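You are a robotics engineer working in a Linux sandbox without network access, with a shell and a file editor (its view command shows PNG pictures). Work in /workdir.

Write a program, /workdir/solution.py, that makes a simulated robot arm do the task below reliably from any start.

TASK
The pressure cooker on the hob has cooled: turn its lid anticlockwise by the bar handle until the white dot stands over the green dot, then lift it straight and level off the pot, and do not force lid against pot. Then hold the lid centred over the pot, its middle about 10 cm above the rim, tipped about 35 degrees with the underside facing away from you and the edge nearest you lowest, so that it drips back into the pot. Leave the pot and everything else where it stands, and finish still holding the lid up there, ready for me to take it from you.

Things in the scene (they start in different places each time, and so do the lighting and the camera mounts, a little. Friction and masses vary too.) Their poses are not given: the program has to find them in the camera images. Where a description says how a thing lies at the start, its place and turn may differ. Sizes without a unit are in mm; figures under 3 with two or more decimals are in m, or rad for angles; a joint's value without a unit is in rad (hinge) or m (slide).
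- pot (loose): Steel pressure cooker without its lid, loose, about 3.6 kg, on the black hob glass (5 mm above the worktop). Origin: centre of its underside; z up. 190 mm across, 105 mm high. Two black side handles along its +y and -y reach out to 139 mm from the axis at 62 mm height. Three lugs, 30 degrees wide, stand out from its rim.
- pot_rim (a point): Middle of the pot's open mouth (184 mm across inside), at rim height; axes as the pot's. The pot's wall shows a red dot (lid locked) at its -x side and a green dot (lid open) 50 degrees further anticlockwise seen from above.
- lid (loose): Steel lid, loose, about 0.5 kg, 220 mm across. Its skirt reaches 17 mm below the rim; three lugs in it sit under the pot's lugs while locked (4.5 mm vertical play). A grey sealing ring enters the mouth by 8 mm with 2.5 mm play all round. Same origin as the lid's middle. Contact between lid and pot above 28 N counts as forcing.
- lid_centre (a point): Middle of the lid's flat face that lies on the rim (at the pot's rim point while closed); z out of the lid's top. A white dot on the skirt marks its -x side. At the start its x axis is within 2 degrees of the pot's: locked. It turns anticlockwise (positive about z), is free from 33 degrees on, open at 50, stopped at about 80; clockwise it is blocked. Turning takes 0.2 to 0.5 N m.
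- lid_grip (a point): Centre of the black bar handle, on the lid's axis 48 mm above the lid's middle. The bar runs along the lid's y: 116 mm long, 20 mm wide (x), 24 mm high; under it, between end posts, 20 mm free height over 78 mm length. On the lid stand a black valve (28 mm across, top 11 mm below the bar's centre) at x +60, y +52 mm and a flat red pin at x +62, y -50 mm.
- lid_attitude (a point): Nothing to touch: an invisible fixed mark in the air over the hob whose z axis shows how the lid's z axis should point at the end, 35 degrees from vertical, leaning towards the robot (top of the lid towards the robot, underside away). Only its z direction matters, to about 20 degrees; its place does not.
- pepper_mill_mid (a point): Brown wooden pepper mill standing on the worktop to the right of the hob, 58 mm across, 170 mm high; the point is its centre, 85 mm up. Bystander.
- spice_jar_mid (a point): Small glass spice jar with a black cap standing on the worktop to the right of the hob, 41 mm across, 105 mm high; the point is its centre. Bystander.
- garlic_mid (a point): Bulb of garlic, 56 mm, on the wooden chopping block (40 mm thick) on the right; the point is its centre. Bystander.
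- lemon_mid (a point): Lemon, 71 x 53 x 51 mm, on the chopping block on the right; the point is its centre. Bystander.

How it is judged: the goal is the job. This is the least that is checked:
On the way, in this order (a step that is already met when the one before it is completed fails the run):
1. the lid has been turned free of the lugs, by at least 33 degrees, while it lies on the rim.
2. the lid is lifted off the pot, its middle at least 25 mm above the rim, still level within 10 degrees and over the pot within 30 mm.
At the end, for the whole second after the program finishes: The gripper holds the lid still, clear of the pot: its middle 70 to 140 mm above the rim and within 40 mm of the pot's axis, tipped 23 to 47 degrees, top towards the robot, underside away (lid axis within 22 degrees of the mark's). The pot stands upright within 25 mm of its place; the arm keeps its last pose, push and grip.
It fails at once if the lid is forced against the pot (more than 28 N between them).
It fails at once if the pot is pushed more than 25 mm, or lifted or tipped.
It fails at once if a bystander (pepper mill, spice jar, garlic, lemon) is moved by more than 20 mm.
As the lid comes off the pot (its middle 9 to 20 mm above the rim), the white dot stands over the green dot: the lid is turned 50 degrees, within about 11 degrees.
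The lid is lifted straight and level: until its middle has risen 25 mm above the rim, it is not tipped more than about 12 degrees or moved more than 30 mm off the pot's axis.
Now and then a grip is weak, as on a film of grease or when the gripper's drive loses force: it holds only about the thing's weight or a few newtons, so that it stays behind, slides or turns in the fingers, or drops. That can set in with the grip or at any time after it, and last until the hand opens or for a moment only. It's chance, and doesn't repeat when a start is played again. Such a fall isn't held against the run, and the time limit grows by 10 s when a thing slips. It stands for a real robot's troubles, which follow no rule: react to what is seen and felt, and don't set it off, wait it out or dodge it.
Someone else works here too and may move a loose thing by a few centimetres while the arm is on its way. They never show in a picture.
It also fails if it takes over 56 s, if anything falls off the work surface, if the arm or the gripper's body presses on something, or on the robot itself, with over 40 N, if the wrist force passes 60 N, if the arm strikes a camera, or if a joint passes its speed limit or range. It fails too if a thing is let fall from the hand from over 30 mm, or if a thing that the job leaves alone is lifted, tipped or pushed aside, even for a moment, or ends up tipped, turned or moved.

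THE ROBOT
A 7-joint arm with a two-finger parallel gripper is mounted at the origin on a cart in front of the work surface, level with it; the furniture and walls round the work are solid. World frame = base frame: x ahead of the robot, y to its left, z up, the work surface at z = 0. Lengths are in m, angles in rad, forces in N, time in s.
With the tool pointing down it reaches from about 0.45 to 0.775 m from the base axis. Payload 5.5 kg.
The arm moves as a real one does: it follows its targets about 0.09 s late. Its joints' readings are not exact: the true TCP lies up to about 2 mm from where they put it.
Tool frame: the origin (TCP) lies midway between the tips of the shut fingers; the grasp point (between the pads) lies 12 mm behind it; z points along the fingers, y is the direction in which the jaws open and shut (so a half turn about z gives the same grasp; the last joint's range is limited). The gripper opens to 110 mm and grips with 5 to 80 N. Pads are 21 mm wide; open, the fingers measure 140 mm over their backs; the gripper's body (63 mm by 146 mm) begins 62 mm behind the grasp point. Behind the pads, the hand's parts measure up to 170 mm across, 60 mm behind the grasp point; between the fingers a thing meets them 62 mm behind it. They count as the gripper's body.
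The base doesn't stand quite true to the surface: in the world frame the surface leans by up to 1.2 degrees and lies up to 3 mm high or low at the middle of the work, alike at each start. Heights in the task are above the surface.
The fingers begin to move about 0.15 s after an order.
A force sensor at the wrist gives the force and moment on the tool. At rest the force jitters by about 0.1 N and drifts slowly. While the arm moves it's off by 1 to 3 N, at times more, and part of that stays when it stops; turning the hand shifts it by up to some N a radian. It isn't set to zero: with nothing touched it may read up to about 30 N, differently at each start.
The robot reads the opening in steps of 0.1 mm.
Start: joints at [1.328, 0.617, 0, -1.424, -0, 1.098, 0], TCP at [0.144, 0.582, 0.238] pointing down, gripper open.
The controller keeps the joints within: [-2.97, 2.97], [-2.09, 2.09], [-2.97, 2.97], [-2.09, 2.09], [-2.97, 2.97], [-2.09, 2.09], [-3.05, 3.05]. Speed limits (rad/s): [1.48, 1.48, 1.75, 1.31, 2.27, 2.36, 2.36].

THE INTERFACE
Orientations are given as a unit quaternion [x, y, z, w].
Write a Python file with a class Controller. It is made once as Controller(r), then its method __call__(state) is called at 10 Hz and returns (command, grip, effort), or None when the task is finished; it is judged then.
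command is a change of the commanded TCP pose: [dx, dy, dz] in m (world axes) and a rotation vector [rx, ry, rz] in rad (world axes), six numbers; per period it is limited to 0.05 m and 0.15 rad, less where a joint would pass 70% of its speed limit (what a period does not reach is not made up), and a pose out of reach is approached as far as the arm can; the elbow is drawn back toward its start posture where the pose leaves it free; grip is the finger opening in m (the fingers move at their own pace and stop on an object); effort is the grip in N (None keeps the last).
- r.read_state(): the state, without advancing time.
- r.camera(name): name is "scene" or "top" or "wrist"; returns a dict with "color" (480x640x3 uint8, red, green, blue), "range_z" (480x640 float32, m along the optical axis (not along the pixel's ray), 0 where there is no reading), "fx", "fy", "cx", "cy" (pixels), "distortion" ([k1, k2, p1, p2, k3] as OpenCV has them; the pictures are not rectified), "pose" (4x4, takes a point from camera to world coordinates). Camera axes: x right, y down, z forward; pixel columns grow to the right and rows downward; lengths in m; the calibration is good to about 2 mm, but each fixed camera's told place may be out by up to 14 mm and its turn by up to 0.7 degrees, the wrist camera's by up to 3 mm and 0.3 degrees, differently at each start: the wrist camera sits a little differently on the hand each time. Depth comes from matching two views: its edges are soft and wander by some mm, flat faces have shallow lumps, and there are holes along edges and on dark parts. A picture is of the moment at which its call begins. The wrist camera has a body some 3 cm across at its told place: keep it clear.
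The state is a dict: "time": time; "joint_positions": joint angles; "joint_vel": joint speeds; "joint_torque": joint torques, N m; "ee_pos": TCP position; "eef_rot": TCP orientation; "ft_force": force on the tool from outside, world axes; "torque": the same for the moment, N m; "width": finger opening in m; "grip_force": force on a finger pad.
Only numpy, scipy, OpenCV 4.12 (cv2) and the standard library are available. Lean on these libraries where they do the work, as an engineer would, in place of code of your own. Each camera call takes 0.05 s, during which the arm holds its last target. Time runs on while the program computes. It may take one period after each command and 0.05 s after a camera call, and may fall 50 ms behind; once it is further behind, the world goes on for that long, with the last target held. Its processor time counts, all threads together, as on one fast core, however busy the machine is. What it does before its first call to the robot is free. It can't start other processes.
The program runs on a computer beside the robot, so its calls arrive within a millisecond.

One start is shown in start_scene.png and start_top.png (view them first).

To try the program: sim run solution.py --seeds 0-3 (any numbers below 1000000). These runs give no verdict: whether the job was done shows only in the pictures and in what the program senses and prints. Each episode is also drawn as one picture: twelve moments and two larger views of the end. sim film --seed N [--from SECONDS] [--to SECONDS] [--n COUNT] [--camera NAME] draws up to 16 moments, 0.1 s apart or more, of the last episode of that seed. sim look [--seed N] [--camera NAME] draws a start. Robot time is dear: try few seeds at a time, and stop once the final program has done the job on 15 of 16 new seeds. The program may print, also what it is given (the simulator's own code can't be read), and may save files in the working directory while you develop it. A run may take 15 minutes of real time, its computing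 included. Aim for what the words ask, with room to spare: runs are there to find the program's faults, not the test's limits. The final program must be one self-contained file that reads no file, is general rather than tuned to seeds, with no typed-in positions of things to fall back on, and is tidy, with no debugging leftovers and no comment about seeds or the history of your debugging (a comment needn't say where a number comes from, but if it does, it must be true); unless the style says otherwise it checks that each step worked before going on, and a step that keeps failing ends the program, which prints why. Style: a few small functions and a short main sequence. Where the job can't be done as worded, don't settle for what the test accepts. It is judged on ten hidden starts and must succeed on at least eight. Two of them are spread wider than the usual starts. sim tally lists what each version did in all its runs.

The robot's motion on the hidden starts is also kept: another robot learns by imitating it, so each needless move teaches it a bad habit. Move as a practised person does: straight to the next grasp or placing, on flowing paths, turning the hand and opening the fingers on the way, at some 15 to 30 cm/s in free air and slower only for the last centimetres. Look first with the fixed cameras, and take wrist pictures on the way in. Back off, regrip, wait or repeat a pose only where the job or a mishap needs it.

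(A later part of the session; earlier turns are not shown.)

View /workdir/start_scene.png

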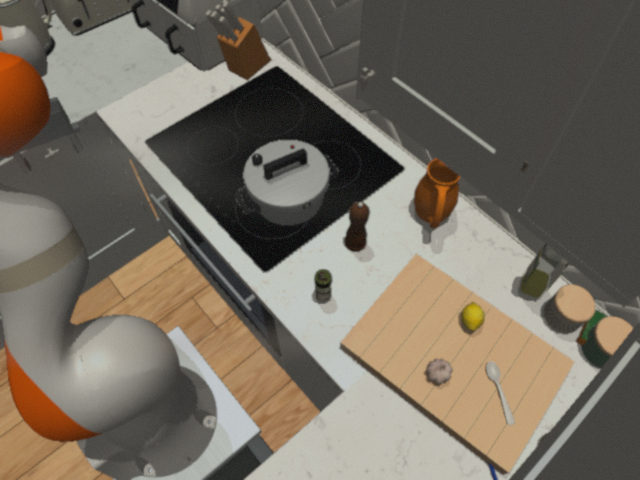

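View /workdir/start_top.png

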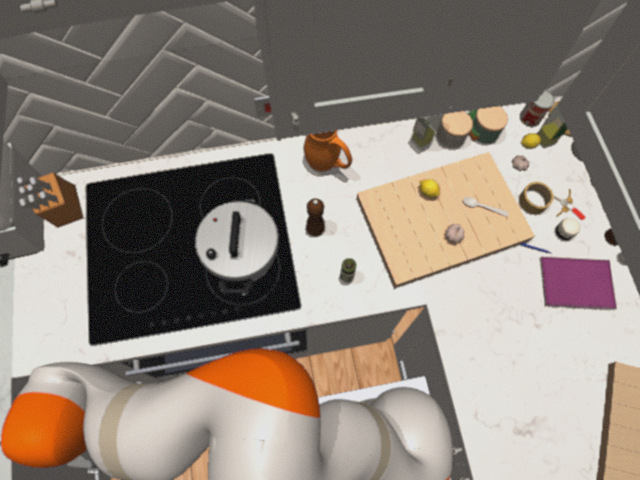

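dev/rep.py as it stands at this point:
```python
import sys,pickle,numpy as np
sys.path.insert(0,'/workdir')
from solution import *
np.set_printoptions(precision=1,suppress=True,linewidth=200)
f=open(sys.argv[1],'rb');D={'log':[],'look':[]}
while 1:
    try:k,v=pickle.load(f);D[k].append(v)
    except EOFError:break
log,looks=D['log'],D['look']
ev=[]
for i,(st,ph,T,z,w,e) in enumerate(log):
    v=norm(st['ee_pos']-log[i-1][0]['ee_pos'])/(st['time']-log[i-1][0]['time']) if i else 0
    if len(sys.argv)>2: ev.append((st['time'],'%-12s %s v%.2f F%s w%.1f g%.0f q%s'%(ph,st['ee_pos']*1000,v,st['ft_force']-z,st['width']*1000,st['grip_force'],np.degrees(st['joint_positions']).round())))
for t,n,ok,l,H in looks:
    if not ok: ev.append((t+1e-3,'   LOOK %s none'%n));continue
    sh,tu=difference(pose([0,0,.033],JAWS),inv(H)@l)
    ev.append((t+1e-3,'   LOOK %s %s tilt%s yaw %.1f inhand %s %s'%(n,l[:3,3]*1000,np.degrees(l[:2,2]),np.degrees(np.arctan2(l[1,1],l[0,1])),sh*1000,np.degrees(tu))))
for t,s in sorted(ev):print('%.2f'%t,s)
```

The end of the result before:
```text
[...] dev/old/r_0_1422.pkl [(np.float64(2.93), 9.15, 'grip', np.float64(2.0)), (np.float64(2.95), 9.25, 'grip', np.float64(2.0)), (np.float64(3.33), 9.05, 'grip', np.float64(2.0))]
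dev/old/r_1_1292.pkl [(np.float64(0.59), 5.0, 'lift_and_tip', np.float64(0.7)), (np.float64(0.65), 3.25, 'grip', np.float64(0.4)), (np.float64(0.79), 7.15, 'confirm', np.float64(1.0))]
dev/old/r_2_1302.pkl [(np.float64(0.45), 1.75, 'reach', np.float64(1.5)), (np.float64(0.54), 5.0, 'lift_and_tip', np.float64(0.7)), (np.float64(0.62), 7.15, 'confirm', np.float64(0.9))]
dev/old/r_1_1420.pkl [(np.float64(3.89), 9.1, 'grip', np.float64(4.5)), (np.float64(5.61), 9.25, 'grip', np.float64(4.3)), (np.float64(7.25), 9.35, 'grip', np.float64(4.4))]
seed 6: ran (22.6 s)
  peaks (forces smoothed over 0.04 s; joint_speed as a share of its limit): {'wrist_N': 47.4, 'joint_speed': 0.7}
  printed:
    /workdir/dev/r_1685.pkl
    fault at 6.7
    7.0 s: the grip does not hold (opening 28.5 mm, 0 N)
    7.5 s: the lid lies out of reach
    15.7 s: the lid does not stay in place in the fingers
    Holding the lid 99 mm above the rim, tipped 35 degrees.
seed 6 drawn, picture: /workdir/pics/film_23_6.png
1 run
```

```bash
cd /workdir; python3 dev/rep.py dev/r_1685.pkl v | awk '$1>6.6' | cut -c1-150
```

```text
6.70 lift_and_tip [519.4 271.6 238.1] v0.03 F[-1.9  0.1 -4.9] w19.8 g60 q[  35.   22.   -4. -108.  -16.   26.  -80.]
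6.80 lift_and_tip [517.8 271.2 238.2] v0.02 F[-1.8  0.  -4.4] w19.8 g60 q[  38.   21.   -7. -111.  -19.   21.  -76.]
6.80    LOOK wrist [533.3 274.8 209.4] tilt[-27.5  -6.4] yaw -58.9 inhand [-0.2  0.4 -0. ] [-0.  -0.   0.4]
6.95 let_go       [516.4 271.2 237.8] v0.01 F[-1.2  0.4  0.6] w28.5 g0 q[  42.   21.  -11. -113.  -22.   17.  -72.]
6.95    LOOK wrist [533.9 276.4 175.1] tilt[-22.5  -2.2] yaw -57.8 inhand [-7.3 16.6 29.7] [-9.8 -0.5 -1.1]
7.10 let_go       [515.6 271.2 237.4] v0.01 F[-2.4  0.1 -0.1] w29.9 g0 q[  44.   21.  -13. -114.  -24.   15.  -69.]
7.20 let_go       [515.6 271.2 237.5] v0.00 F[-2. -0.  0.] w39.1 g0 q[  44.   21.  -13. -114.  -24.   15.  -69.]
7.30 let_go       [515.7 271.1 237.5] v0.00 F[-2.1  0.   0.2] w61.3 g0 q[  44.   21.  -13. -114.  -24.   15.  -69.]
7.40 let_go       [515.7 271.1 237.5] v0.00 F[ 0.1 -0.   0.1] w64.5 g0 q[  44.   21.  -13. -114.  -24.   15.  -69.]
7.40    LOOK wrist none
7.45    LOOK scene none
7.50    LOOK top [708.3 303.4  78.5] tilt[24.8  7.4] yaw -52.6 inhand [ 38.6 -64.1 207.5] [-56.2 -22.7  -5.5]
7.65 let_go       [515.7 271.1 237.5] v0.00 F[ 0. -0.  0.] w65.0 g0 q[  44.   21.  -13. -114.  -24.   15.  -69.]
7.75 let_go       [515.7 271.1 237.5] v0.00 F[ 0.1 -0.   0.1] w65.0 g0 q[  44.   21.  -13. -114.  -24.   15.  -69.]
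7.85 let_go       [515.7 271.1 237.5] v0.00 F[0.1 0.1 0.1] w65.0 g0 q[  44.   21.  -13. -114.  -24.   15.  -69.]
7.95 reach        [515.7 271.1 237.5] v0.00 F[-0.1  0.   0.1] w65.0 g0 q[  44.   21.  -13. -114.  -24.   15.  -69.]
7.95    LOOK wrist none
8.00    LOOK scene [793.8 320.5  21.5] tilt[0.  0.2] yaw -91.4 inhand [  56.1 -101.1  303.3] [-34.3  -1.5  34.3]
8.15 reach        [517.6 271.4 237. ] v0.01 F[0. 0. 0.] w65.0 g0 q[  43.   21.  -13. -114.  -24.   15.  -69.]
8.25 reach        [525.4 272.7 235. ] v0.08 F[0. 0. 0.] w65.0 g0 q[  42.   22.  -11. -112.  -23.   16.  -70.]
8.35 reach        [539.6 275.  231.4] v0.15 F[0. 0. 0.] w65.0 g0 q[  39.   24.   -9. -109.  -20.   18.  -71.]
8.45 reach        [559.8 278.1 226.3] v0.21 F[0. 0. 0.] w65.0 g0 q[  36.   27.   -7. -105.  -17.   20.  -72.]
8.55 reach        [583.  281.7 220.3] v0.24 F[0. 0. 0.] w65.0 g0 q[  33.   30.   -5. -100.  -14.   24.  -73.]
8.65 reach        [605.6 285.3 214.5] v0.24 F[0. 0. 0.] w65.0 g0 q[ 31.  33.  -4. -95. -12.  27. -73.]
8.75 reach        [627.  288.7 209. ] v0.22 F[0. 0. 0.] w65.0 g0 q[ 30.  36.  -3. -89. -10.  31. -73.]
8.85 reach        [647.4 291.9 203.8] v0.21 F[0. 0. 0.] w65.0 g0 q[ 28.  39.  -2. -84.  -8.  34. -73.]
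8.85    LOOK wrist [786.8 306.5  19.9] tilt[-0.   1.1] yaw -96.0 inhand [ 17.7 -53.5 191.2] [-23.5   4.   20.8]
9.00 reach        [667.4 294.6 198.4] v0.14 F[0. 0. 0.] w65.0 g0 q[ 27.  43.  -2. -78.  -6.  38. -72.]
9.10 reach        [683.4 295.7 194.3] v0.17 F[0. 0. 0.] w65.0 g0 q[ 26.  46.  -2. -74.  -5.  41. -71.]
9.20 reach        [699.4 296.7 189.9] v0.17 F[0. 0. 0.] w65.0 g0 q[ 26.  48.  -2. -68.  -4.  45. -70.]
9.20    LOOK wrist [788.5 306.6  19.9] tilt[0.2 1.1] yaw -95.8 inhand [  5.6 -31.2 156.6] [-18.4   4.7  12. ]
9.35 reach        [715.7 298.  183.6] v0.12 F[0. 0. 0.] w65.0 g0 q[ 25.  52.  -2. -63.  -2.  49. -68.]
9.45 reach        [729.7 299.3 172.6] v0.18 F[0. 0. 0.] w65.0 g0 q[ 24.  55.  -2. -58.  -2.  52. -67.]
9.55 reach        [742.8 300.6 157.3] v0.20 F[0. 0. 0.] w65.0 g0 q[ 24.  58.  -2. -53.  -1.  54. -66.]
9.55    LOOK wrist [789.5 306.6  19.8] tilt[0.3 1.1] yaw -95.5 inhand [  2.5 -11.  111.8] [-14.5   5.3   4.9]
9.70 reach        [754.5 302.1 139.6] v0.14 F[0. 0. 0.] w65.0 g0 q[ 23.  62.  -2. -49.  -0.  55. -65.]
9.80 reach        [763.1 303.2 124.2] v0.18 F[0. 0. 0.] w65.0 g0 q[ 23.  65.  -2. -46.   0.  56. -65.]
9.90 reach        [770.6 304.4 108. ] v0.18 F[-0.3  0.9 -0.7] w65.0 g0 q[ 23.  68.  -2. -42.   0.  57. -64.]
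9.90    LOOK wrist [789.7 307.2  19.8] tilt[0.3 1.1] yaw -95.8 inhand [ 2.8  0.7 57.3] [-12.6   5.8   2. ]
10.05 reach        [777.3 305.6  92.3] v0.11 F[-0.9  0.2  1.7] w65.0 g0 q[ 22.  70.  -2. -39.   0.  58. -64.]
10.15 reach        [782.1 306.7  80.5] v0.13 F[ 0.1 -0.1 -0.4] w65.0 g0 q[ 22.  72.  -2. -37.   1.  58. -64.]
10.25 reach        [786.  307.6  69.4] v0.12 F[-0.2 -0.1 -1. ] w65.0 g0 q[ 22.  74.  -2. -35.   1.  58. -63.]
10.25    LOOK wrist [790.  307.8  19.8] tilt[0.3 1.2] yaw -94.5 inhand [ 3.5  6.2 16.2] [-12.    5.9  -0.6]
10.40 reach        [789.3 308.5  60.3] v0.06 F[-1.1 -0.1 -0.1] w40.7 g0 q[ 22.  76.  -2. -33.   1.  59. -63.]
10.50 grip         [791.2 309.3  55.7] v0.05 F[-0.4  0.4 -1.2] w31.3 g0 q[ 22.  76.  -1. -32.   0.  59. -64.]
10.60 grip         [792.  309.6  53.5] v0.02 F[0. 0. 0.] w30.2 g0 q[ 22.  77.  -1. -31.   0.  59. -64.]
10.70 grip         [792.3 309.6  53.6] v0.00 F[-1.2 -1.8  2.7] w23.9 g8 q[ 22.  77.  -1. -31.   0.  59. -64.]
10.80 grip         [792.2 309.7  53.7] v0.00 F[-0.3  0.3  4.7] w22.9 g60 q[ 22.  77.  -1. -31.   0.  59. -64.]
10.90 lift_and_tip [792.2 309.7  53.7] v0.00 F[-0.3  0.3  4.7] w22.9 g60 q[ 22.  77.  -1. -31.   0.  59. -64.]
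10.90    LOOK wrist [788.1 308.1  20. ] tilt[0.3 1.2] yaw -94.2 inhand [ 4.5 10.7 -1. ] [-11.9   5.8  -0.1]
11.05 lift_and_tip [792.1 309.7  54. ] v0.00 F[-1.8  0.6  2.1] w22.7 g60 q[ 22.  77.  -1. -31.   0.  59. -64.]
11.15 lift_and_tip [792.  309.7  55.9] v0.02 F[-0.   0.2 -3.9] w22.5 g60 q[ 22.  77.  -1. -31.   0.  59. -64.]
11.25 lift_and_tip [792.  309.7  60.3] v0.04 F[-0.1 -0.2 -5.2] w22.3 g60 q[ 22.  76.  -1. -32.   0.  60. -64.]
11.35 lift_and_tip [792.1 309.8  67.2] v0.07 F[-0.   0.1 -5. ] w22.3 g60 q[ 22.  76.  -1. -32.   0.  60. -64.]
11.35    LOOK wrist [789.2 308.5  33.4] tilt[-1.2  1.2] yaw -93.8 inhand [ 4.2  9.5 -0.7] [-10.5   5.6  -0.6]
11.50 lift_and_tip [792.1 310.   76.7] v0.06 F[-0.3 -0.1 -6.4] w22.5 g60 q[ 22.  75.  -1. -32.   0.  61. -64.]
11.60 lift_and_tip [792.2 310.2  86.8] v0.10 F[-0.1 -0.3 -4.8] w22.3 g60 q[ 22.  74.  -1. -31.   0.  62. -64.]
11.70 lift_and_tip [792.4 310.4  98.8] v0.12 F[ 0.7 -0.  -4.7] w22.3 g60 q[ 22.  74.  -1. -31.   0.  63. -64.]
11.80 lift_and_tip [792.6 310.7 111.9] v0.13 F[ 0.1 -0.1 -4.3] w22.3 g60 q[ 22.  73.  -1. -31.   0.  64. -64.]
11.80    LOOK wrist [789.8 309.3  78.1] tilt[-1.2  1.2] yaw -94.0 inhand [ 4.3  9.5 -0.7] [-10.5   5.6  -0.5]
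11.95 lift_and_tip [792.7 310.9 126.5] v0.10 F[-0.6 -0.7 -7.5] w22.5 g60 q[ 22.  72.  -1. -30.  -0.  65. -64.]
12.05 lift_and_tip [792.8 311.2 139.9] v0.13 F[-0.5 -0.2 -4.6] w22.3 g60 q[ 22.  71.  -1. -30.  -0.  66. -64.]
12.15 lift_and_tip [793.  311.5 154.4] v0.14 F[-0.   0.2 -4.2] w22.3 g60 q[ 22.  71.  -1. -29.  -0.  68. -64.]
12.25 lift_and_tip [793.2 311.8 168.7] v0.14 F[ 0.1 -0.6 -4.5] w22.3 g60 q[ 22.  70.  -1. -28.  -0.  69. -64.]
12.25    LOOK wrist [790.6 310.3 134.9] tilt[-1.2  1.1] yaw -94.1 inhand [ 4.4  9.3 -0.7] [-10.5   5.6  -0.4]
12.40 lift_and_tip [793.3 312.  183.2] v0.10 F[-0.5  0.  -6.5] w22.5 g60 q[ 22.  70.  -1. -27.  -0.  71. -64.]
12.50 lift_and_tip [793.  312.2 195.2] v0.12 F[ 0.7  0.2 -4.4] w22.3 g60 q[ 22.  69.  -1. -26.  -0.  72. -64.]
12.60 lift_and_tip [791.1 312.2 207.1] v0.12 F[ 0.9 -0.8 -4.3] w22.3 g60 q[ 22.  68.  -1. -27.  -0.  72. -64.]
12.70 lift_and_tip [786.8 311.7 217.5] v0.11 F[ 0.   0.2 -4.1] w22.3 g60 q[ 22.  66.  -1. -30.  -0.  71. -64.]
12.70    LOOK wrist [784.3 310.3 183.7] tilt[-1.8  0.9] yaw -93.8 inhand [ 4.4  9.4 -0.7] [-10.5   5.6  -0.6]
12.85 lift_and_tip [779.6 310.8 226.9] v0.08 F[ 0.9  0.3 -6. ] w22.3 g60 q[ 22.  63.  -1. -34.  -0.  69. -64.]
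12.95 lift_and_tip [771.3 309.8 232.9] v0.10 F[ 0.8 -0.  -3.6] w22.3 g60 q[ 23.  60.  -1. -39.  -0.  67. -64.]
13.05 lift_and_tip [761.4 308.4 237.1] v0.11 F[ 1.1 -0.1 -4.4] w22.5 g60 q[ 23.  57.  -1. -44.  -0.  64. -64.]
13.15 lift_and_tip [750.6 306.9 238.9] v0.11 F[ 1.   0.9 -4. ] w22.5 g60 q[ 23.  55.  -1. -49.  -0.  60. -63.]
13.15    LOOK wrist [749.8 306.4 204.9] tilt[-4.7 -0.4] yaw -94.3 inhand [ 4.2  9.6 -0.7] [-10.4   5.7   0.2]
13.30 lift_and_tip [738.1 305.  239.1] v0.08 F[ 2.2 -0.1 -4.6] w22.3 g60 q[ 23.  52.  -1. -55.  -0.  56. -63.]
13.40 lift_and_tip [726.  303.3 239. ] v0.12 F[ 0.5  0.  -4.8] w22.5 g60 q[ 24.  49.  -1. -59.  -0.  53. -63.]
13.50 lift_and_tip [712.  301.3 239.2] v0.14 F[ 0.1  0.5 -4.5] w22.5 g60 q[ 24.  46.  -1. -65.  -1.  49. -63.]
13.60 lift_and_tip [697.  299.1 239.4] v0.15 F[ 0.2  1.  -4.4] w22.5 g60 q[ 24.  44.  -1. -70.  -1.  45. -62.]
13.60    LOOK wrist [698.8 299.8 205.5] tilt[-9.  -2.3] yaw -93.2 inhand [ 4.2  9.6 -0.7] [-10.5   5.6  -0.3]
13.75 lift_and_tip [680.  296.6 239.6] v0.11 F[ 3.7  0.6 -3.3] w22.5 g60 q[ 25.  41.  -1. -76.  -1.  41. -62.]
13.85 lift_and_tip [663.8 294.2 239.4] v0.16 F[ 1.3 -0.2 -3.6] w22.5 g60 q[ 25.  38.  -1. -80.  -1.  37. -62.]
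13.95 lift_and_tip [645.7 291.5 239.4] v0.18 F[ 0.3  0.1 -4. ] w22.5 g60 q[ 26.  35.  -2. -86.  -1.  33. -61.]
14.05 lift_and_tip [626.8 288.7 239.3] v0.19 F[ 0.4  0.1 -3.9] w22.5 g60 q[ 27.  33.  -2. -91.  -2.  29. -60.]
14.05    LOOK wrist [631.7 290.7 205.8] tilt[-14.5  -4.8] yaw -92.7 inhand [ 4.4  9.7 -0.8] [-10.5   5.7   0.2]
14.20 lift_and_tip [606.4 285.6 239.3] v0.14 F[ 3.6  0.9 -2.5] w22.5 g60 q[ 28.  30.  -2. -96.  -2.  25. -59.]
14.30 lift_and_tip [589.6 283.1 238.9] v0.17 F[-1.   0.1 -3.6] w22.5 g60 q[  29.   28.   -3. -100.   -3.   21.  -58.]
14.40 lift_and_tip [574.5 280.8 238.8] v0.15 F[-0.9 -0.  -3.8] w22.5 g60 q[  30.   26.   -4. -104.   -3.   18.  -57.]
14.50 lift_and_tip [560.6 278.8 238.6] v0.14 F[ 0.1 -0.  -3.8] w22.5 g60 q[  32.   24.   -5. -107.   -4.   15.  -56.]
14.50    LOOK wrist [568.5 282.2 205.8] tilt[-19.4  -7.2] yaw -91.8 inhand [ 4.3  9.7 -0.8] [-10.5   5.8   0.5]
14.65 lift_and_tip [547.7 276.9 238.5] v0.09 F[ 2.1  0.2 -3.2] w22.5 g60 q[  33.   23.   -6. -110.   -4.   13.  -55.]
14.75 lift_and_tip [538.  275.4 238.3] v0.10 F[-0.4 -0.1 -3.8] w22.5 g60 q[  35.   22.   -7. -113.   -5.   11.  -54.]
14.85 lift_and_tip [529.5 274.2 238.1] v0.09 F[-0.7  0.  -3.8] w22.5 g60 q[  36.   21.   -8. -114.   -5.    9.  -53.]
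14.95 lift_and_tip [522.9 273.2 238. ] v0.07 F[-0.8 -0.3 -3.8] w22.5 g60 q[  38.   20.  -10. -116.   -6.    8.  -53.]
14.95    LOOK wrist [532.5 277.5 205.8] tilt[-22.2  -8.6] yaw -90.6 inhand [ 4.4  9.8 -0.8] [-10.5   5.7   0.1]
15.10 lift_and_tip [518.5 272.6 238. ] v0.03 F[ 0.4  0.3 -3.5] w22.5 g60 q[  39.   20.  -10. -117.   -6.    7.  -52.]
15.20 confirm      [517.1 272.4 238. ] v0.01 F[-0.2  0.1 -3.7] w22.5 g60 q[  39.   20.  -11. -117.   -6.    7.  -52.]
15.30 confirm      [516.9 272.3 238. ] v0.00 F[ 0.   0.1 -3.4] w22.5 g60 q[  39.   20.  -11. -117.   -6.    7.  -52.]
15.40 confirm      [516.9 272.3 238. ] v0.00 F[ 0.2  0.1 -3.4] w22.5 g60 q[  39.   20.  -11. -117.   -6.    7.  -52.]
15.40    LOOK wrist [526.8 276.8 206. ] tilt[-22.6  -8.7] yaw -90.3 inhand [ 4.3  9.7 -0.9] [-10.5   5.8  -0.1]
15.55 confirm      [516.9 272.3 238. ] v0.00 F[ 0.2  0.1 -3.5] w22.5 g60 q[  39.   20.  -11. -117.   -6.    7.  -52.]
15.65 put_back     [516.9 272.3 238. ] v0.00 F[ 0.1  0.1 -3.5] w22.5 g60 q[  39.   20.  -11. -117.   -6.    7.  -52.]
15.65    LOOK wrist [526.8 276.8 205.9] tilt[-22.6  -8.7] yaw -90.4 inhand [ 4.3  9.7 -0.8] [-10.5   5.8   0. ]
15.70    LOOK wrist [526.8 276.6 205.9] tilt[-22.6  -8.8] yaw -90.7 inhand [ 4.5  9.7 -0.9] [-10.5   5.8   0.3]
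15.85 put_back     [517.  272.3 237.4] v0.00 F[-0.4 -0.4 -4.1] w22.5 g60 q[  38.   20.  -10. -117.   -6.    7.  -52.]
15.95 put_back     [518.1 272.5 235.8] v0.02 F[-1.1 -0.1 -3.9] w22.5 g60 q[  36.   20.   -8. -115.   -5.   11.  -54.]
15.95    LOOK wrist [526.5 276.6 203.2] tilt[-20.2  -8. ] yaw -91.2 inhand [ 4.2  9.8 -0.8] [-10.5   5.8   0.3]
16.10 put_back     [520.  272.7 233.4] v0.02 F[-1.8 -0.1 -3.9] w22.5 g60 q[  32.   21.   -4. -112.   -3.   16.  -55.]
16.20 put_back     [521.7 273.  231.3] v0.03 F[-0.1 -0.6 -3.7] w22.5 g60 q[  30.   22.   -2. -110.   -2.   21.  -57.]
16.20    LOOK wrist [526.5 276.1 197.9] tilt[-14.2  -6.4] yaw -92.4 inhand [ 4.2  9.7 -0.8] [-10.5   5.7   0.3]
16.35 put_back     [523.5 273.3 228.8] v0.02 F[-1.5 -0.2 -4.2] w22.5 g60 q[  29.   24.   -1. -106.   -1.   26.  -58.]
16.45 put_back     [525.1 273.6 226.6] v0.03 F[ 0.1  0.1 -3.6] w22.5 g60 q[  28.   25.   -0. -103.    0.   31.  -59.]
16.45    LOOK wrist [526.  275.7 192.8] tilt[-7.7 -4.7] yaw -93.4 inhand [ 4.3  9.7 -0.8] [-10.4   5.7   0.3]
16.60 put_back     [526.9 274.  223.5] v0.02 F[-1.  -0.6 -3.9] w22.5 g60 q[  27.   27.    1. -100.    1.   36.  -60.]
16.70 put_back     [528.6 274.3 218.3] v0.05 F[ 0.2 -0.3 -3.4] w22.3 g60 q[ 26.  29.   1. -97.   2.  40. -60.]
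16.70    LOOK wrist [525.8 275.3 184.6] tilt[-1.2 -3. ] yaw -93.7 inhand [ 4.3  9.5 -0.7] [-10.4   5.6  -0.2]
16.85 put_back     [530.5 274.7 208.7] v0.07 F[-0.7  0.5 -1.5] w22.3 g60 q[ 25.  31.   1. -94.   3.  44. -61.]
16.95 put_back     [531.9 275.  196.5] v0.12 F[ 0.3 -0.3 -3. ] w22.3 g60 q[ 25.  34.   2. -92.   3.  47. -61.]
16.95    LOOK wrist [525.6 275.1 163.2] tilt[ 5.  -1.3] yaw -93.8 inhand [ 4.1  9.3 -0.7] [-10.4   5.6  -0.5]
17.10 put_back     [532.9 275.1 182.6] v0.09 F[-0.7 -0.1 -2.2] w22.3 g60 q[ 24.  36.   2. -90.   3.  49. -61.]
17.20 put_back     [533.3 275.1 173.6] v0.09 F[ 0.  -0.1 -5. ] w22.3 g60 q[ 24.  38.   2. -89.   3.  49. -62.]
17.20    LOOK wrist [525.2 274.9 140.7] tilt[ 8.3 -0.5] yaw -93.7 inhand [ 4.1  9.2 -0.7] [-10.4   5.6  -0.8]
17.35 put_back     [533.8 275.2 165.6] v0.05 F[-1.  -1.1 -3.3] w20.0 g8 q[ 24.  39.   2. -88.   4.  49. -62.]
17.45 let_go       [533.9 275.2 160.6] v0.05 F[-4.  -0.9 14.7] w20.2 g8 q[ 24.  39.   2. -88.   4.  49. -62.]
17.45    LOOK wrist [533.1 273.6 125.8] tilt[0.5 1.1] yaw -95.0 inhand [4.7 1.1 1.5] [-1.2  6.2 -0. ]
17.60 let_go       [534.4 275.6 158.5] v0.01 F[-10.5  -5.   47.3] w19.8 g60 q[ 24.  40.   2. -88.   4.  50. -62.]
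17.70 let_go       [534.3 275.4 157.7] v0.01 F[-0.4 -0.1 -0.7] w28.9 g0 q[ 24.  40.   2. -88.   4.  50. -62.]
17.80 let_go       [534.1 275.3 157.1] v0.01 F[-0.2  0.   0.2] w58.3 g0 q[ 24.  40.   2. -88.   4.  50. -62.]
17.90 reach        [534.1 275.3 157.1] v0.00 F[0. 0. 0.] w64.2 g0 q[ 24.  40.   2. -88.   4.  50. -62.]
17.90    LOOK wrist [533.6 274.1 125.9] tilt[0.4 1.2] yaw -95.5 inhand [ 3.9  0.7 -2. ] [-0.9  6.2  0.4]
17.95    LOOK wrist [533.6 274.2 125.9] tilt[0.5 1.2] yaw -94.8 inhand [ 3.8  0.7 -2. ] [-1.   6.2 -0.2]
18.10 reach        [534.  275.  157.6] v0.00 F[ 0.1 -1.1 -0.6] w65.0 g0 q[ 24.  40.   2. -87.   3.  50. -61.]
18.20 reach        [534.1 275.  159.1] v0.02 F[ 0.1 -0.4  0.2] w65.0 g0 q[ 26.  40.   1. -86.   2.  52. -60.]
18.30 grip         [534.2 275.1 159.6] v0.01 F[0.1 0.2 0.2] w65.0 g0 q[ 27.  41.   0. -85.   1.  54. -59.]
18.30    LOOK wrist [533.8 274.5 126. ] tilt[0.5 1.2] yaw -94.9 inhand [1.1 0.3 0.6] [-0.3  1.9  0. ]
18.45 grip         [534.1 275.1 159. ] v0.00 F[0. 0. 0.] w40.7 g0 q[ 28.  41.  -0. -84.   0.  55. -58.]
18.55 grip         [534.2 275.  159.1] v0.00 F[ 0.1 -0.2  0. ] w22.2 g0 q[ 28.  41.  -0. -84.  -0.  55. -58.]
18.65 grip         [534.2 274.9 159.1] v0.00 F[-0.5 -0.1 -0.2] w19.8 g60 q[ 28.  41.  -0. -84.  -0.  55. -58.]
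18.75 lift_and_tip [534.2 274.9 159.1] v0.00 F[-0.5 -0.5 -0. ] w19.8 g60 q[ 28.  41.  -0. -84.  -0.  55. -58.]
18.75    LOOK wrist [533.9 274.5 126. ] tilt[0.5 1.2] yaw -95.0 inhand [0.1 0.1 0.1] [-0.1  0.6  0.2]
18.90 lift_and_tip [534.1 274.9 159.3] v0.00 F[-0.2 -0.3 -5.1] w19.8 g60 q[ 28.  41.  -0. -84.  -0.  55. -58.]
19.00 lift_and_tip [534.  274.9 161. ] v0.02 F[-0.4 -0.3 -5.2] w19.8 g60 q[ 28.  41.  -0. -84.  -0.  55. -58.]
19.10 lift_and_tip [534.1 275.  164.7] v0.04 F[-0.2 -0.3 -5.1] w19.8 g60 q[ 28.  41.  -0. -84.  -0.  56. -58.]
19.20 lift_and_tip [534.1 275.1 170.1] v0.05 F[-0.4 -0.2 -5.1] w19.8 g60 q[ 28.  41.  -0. -84.  -0.  56. -58.]
19.20    LOOK wrist [533.8 274.6 137. ] tilt[0.5 1.1] yaw -94.4 inhand [0.1 0.1 0.1] [-0.1  0.6 -0.4]
19.35 lift_and_tip [534.1 275.2 177.3] v0.05 F[ 0.2 -0.3 -6.2] w19.8 g60 q[ 28.  40.  -0. -84.  -0.  57. -58.]
19.45 lift_and_tip [533.8 275.2 184.6] v0.07 F[ 0.6 -0.4 -4.8] w19.8 g60 q[ 28.  39.  -1. -84.  -0.  56. -58.]
19.55 lift_and_tip [532.9 275.1 193.1] v0.08 F[ 0.8 -0.4 -4.7] w19.8 g60 q[ 28.  37.  -1. -86.  -1.  55. -57.]
19.65 lift_and_tip [531.5 274.8 201.7] v0.09 F[ 0.6  0.4 -4.3] w19.8 g60 q[ 29.  35.  -1. -88.  -1.  52. -57.]
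19.65    LOOK wrist [534.2 275.1 168.8] tilt[-4.6 -0.2] yaw -94.9 inhand [0.1 0.1 0.1] [-0.1  0.6  0.1]
19.80 lift_and_tip [529.7 274.4 210.8] v0.06 F[ 2.   0.1 -5.9] w19.8 g60 q[ 30.  33.  -2. -91.  -2.  48. -56.]
19.90 lift_and_tip [527.9 273.9 218.2] v0.08 F[ 0.6 -0.2 -4.7] w19.8 g60 q[ 31.  30.  -2. -94.  -3.  44. -55.]
20.00 lift_and_tip [525.8 273.4 225.2] v0.07 F[ 0.7  0.2 -2.9] w19.8 g60 q[ 32.  28.  -3. -98.  -4.  40. -53.]
20.10 lift_and_tip [523.7 272.8 231. ] v0.06 F[ 0.4 -0.4 -3.8] w19.8 g60 q[  33.   26.   -4. -102.   -6.   35.  -51.]
20.10    LOOK wrist [534.  275.3 199.7] tilt[-18.3  -3.9] yaw -94.3 inhand [0.1 0.2 0.1] [-0.1  0.6  0.4]
20.25 lift_and_tip [521.4 272.3 235.6] v0.03 F[ 1.7  0.3 -3.8] w19.8 g60 q[  36.   24.   -6. -105.   -8.   29.  -48.]
20.35 lift_and_tip [519.8 271.6 237.5] v0.03 F[ 0.1  0.  -4. ] w19.8 g60 q[  38.   22.   -8. -108.  -11.   25.  -45.]
20.45 lift_and_tip [518.1 271.2 237.9] v0.02 F[ 0.5  0.2 -3.4] w19.8 g60 q[  41.   21.  -11. -111.  -14.   20.  -42.]
20.55 lift_and_tip [516.6 270.9 237.3] v0.02 F[-0.  -0.4 -3.5] w19.8 g60 q[  44.   21.  -14. -113.  -16.   16.  -39.]
20.55    LOOK wrist [533.4 275.1 209.1] tilt[-29.6  -7. ] yaw -92.6 inhand [0.2 0.5 0.1] [-0.1  0.6  0.5]
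20.70 lift_and_tip [515.5 270.8 236.8] v0.01 F[ 0.5  0.1 -3.5] w19.8 g60 q[  47.   21.  -17. -115.  -18.   13.  -36.]
20.80 confirm      [515.2 270.7 236.6] v0.00 F[ 0.1 -0.2 -4. ] w19.8 g60 q[  48.   21.  -19. -115.  -19.   12.  -35.]
20.90 confirm      [515.1 270.7 236.5] v0.00 F[ 0.3 -0.1 -3.7] w19.8 g60 q[  49.   21.  -19. -115.  -19.   12.  -35.]
21.00 confirm      [515.1 270.7 236.6] v0.00 F[ 0.3 -0.  -3.7] w19.8 g60 q[  49.   21.  -19. -115.  -19.   12.  -35.]
21.00    LOOK wrist [533.1 275.2 209.2] tilt[-31.8  -7.7] yaw -92.2 inhand [0.4 0.4 0. ] [-0.1  0.6  0.8]
21.15 confirm      [515.1 270.7 236.6] v0.00 F[ 0.4 -0.1 -3.8] w19.8 g60 q[  49.   21.  -19. -115.  -19.   12.  -35.]
21.25    LOOK wrist [533.2 275.  209.2] tilt[-31.8  -7.7] yaw -92.1 inhand [0.5 0.5 0. ] [-0.1  0.6  0.6]
```

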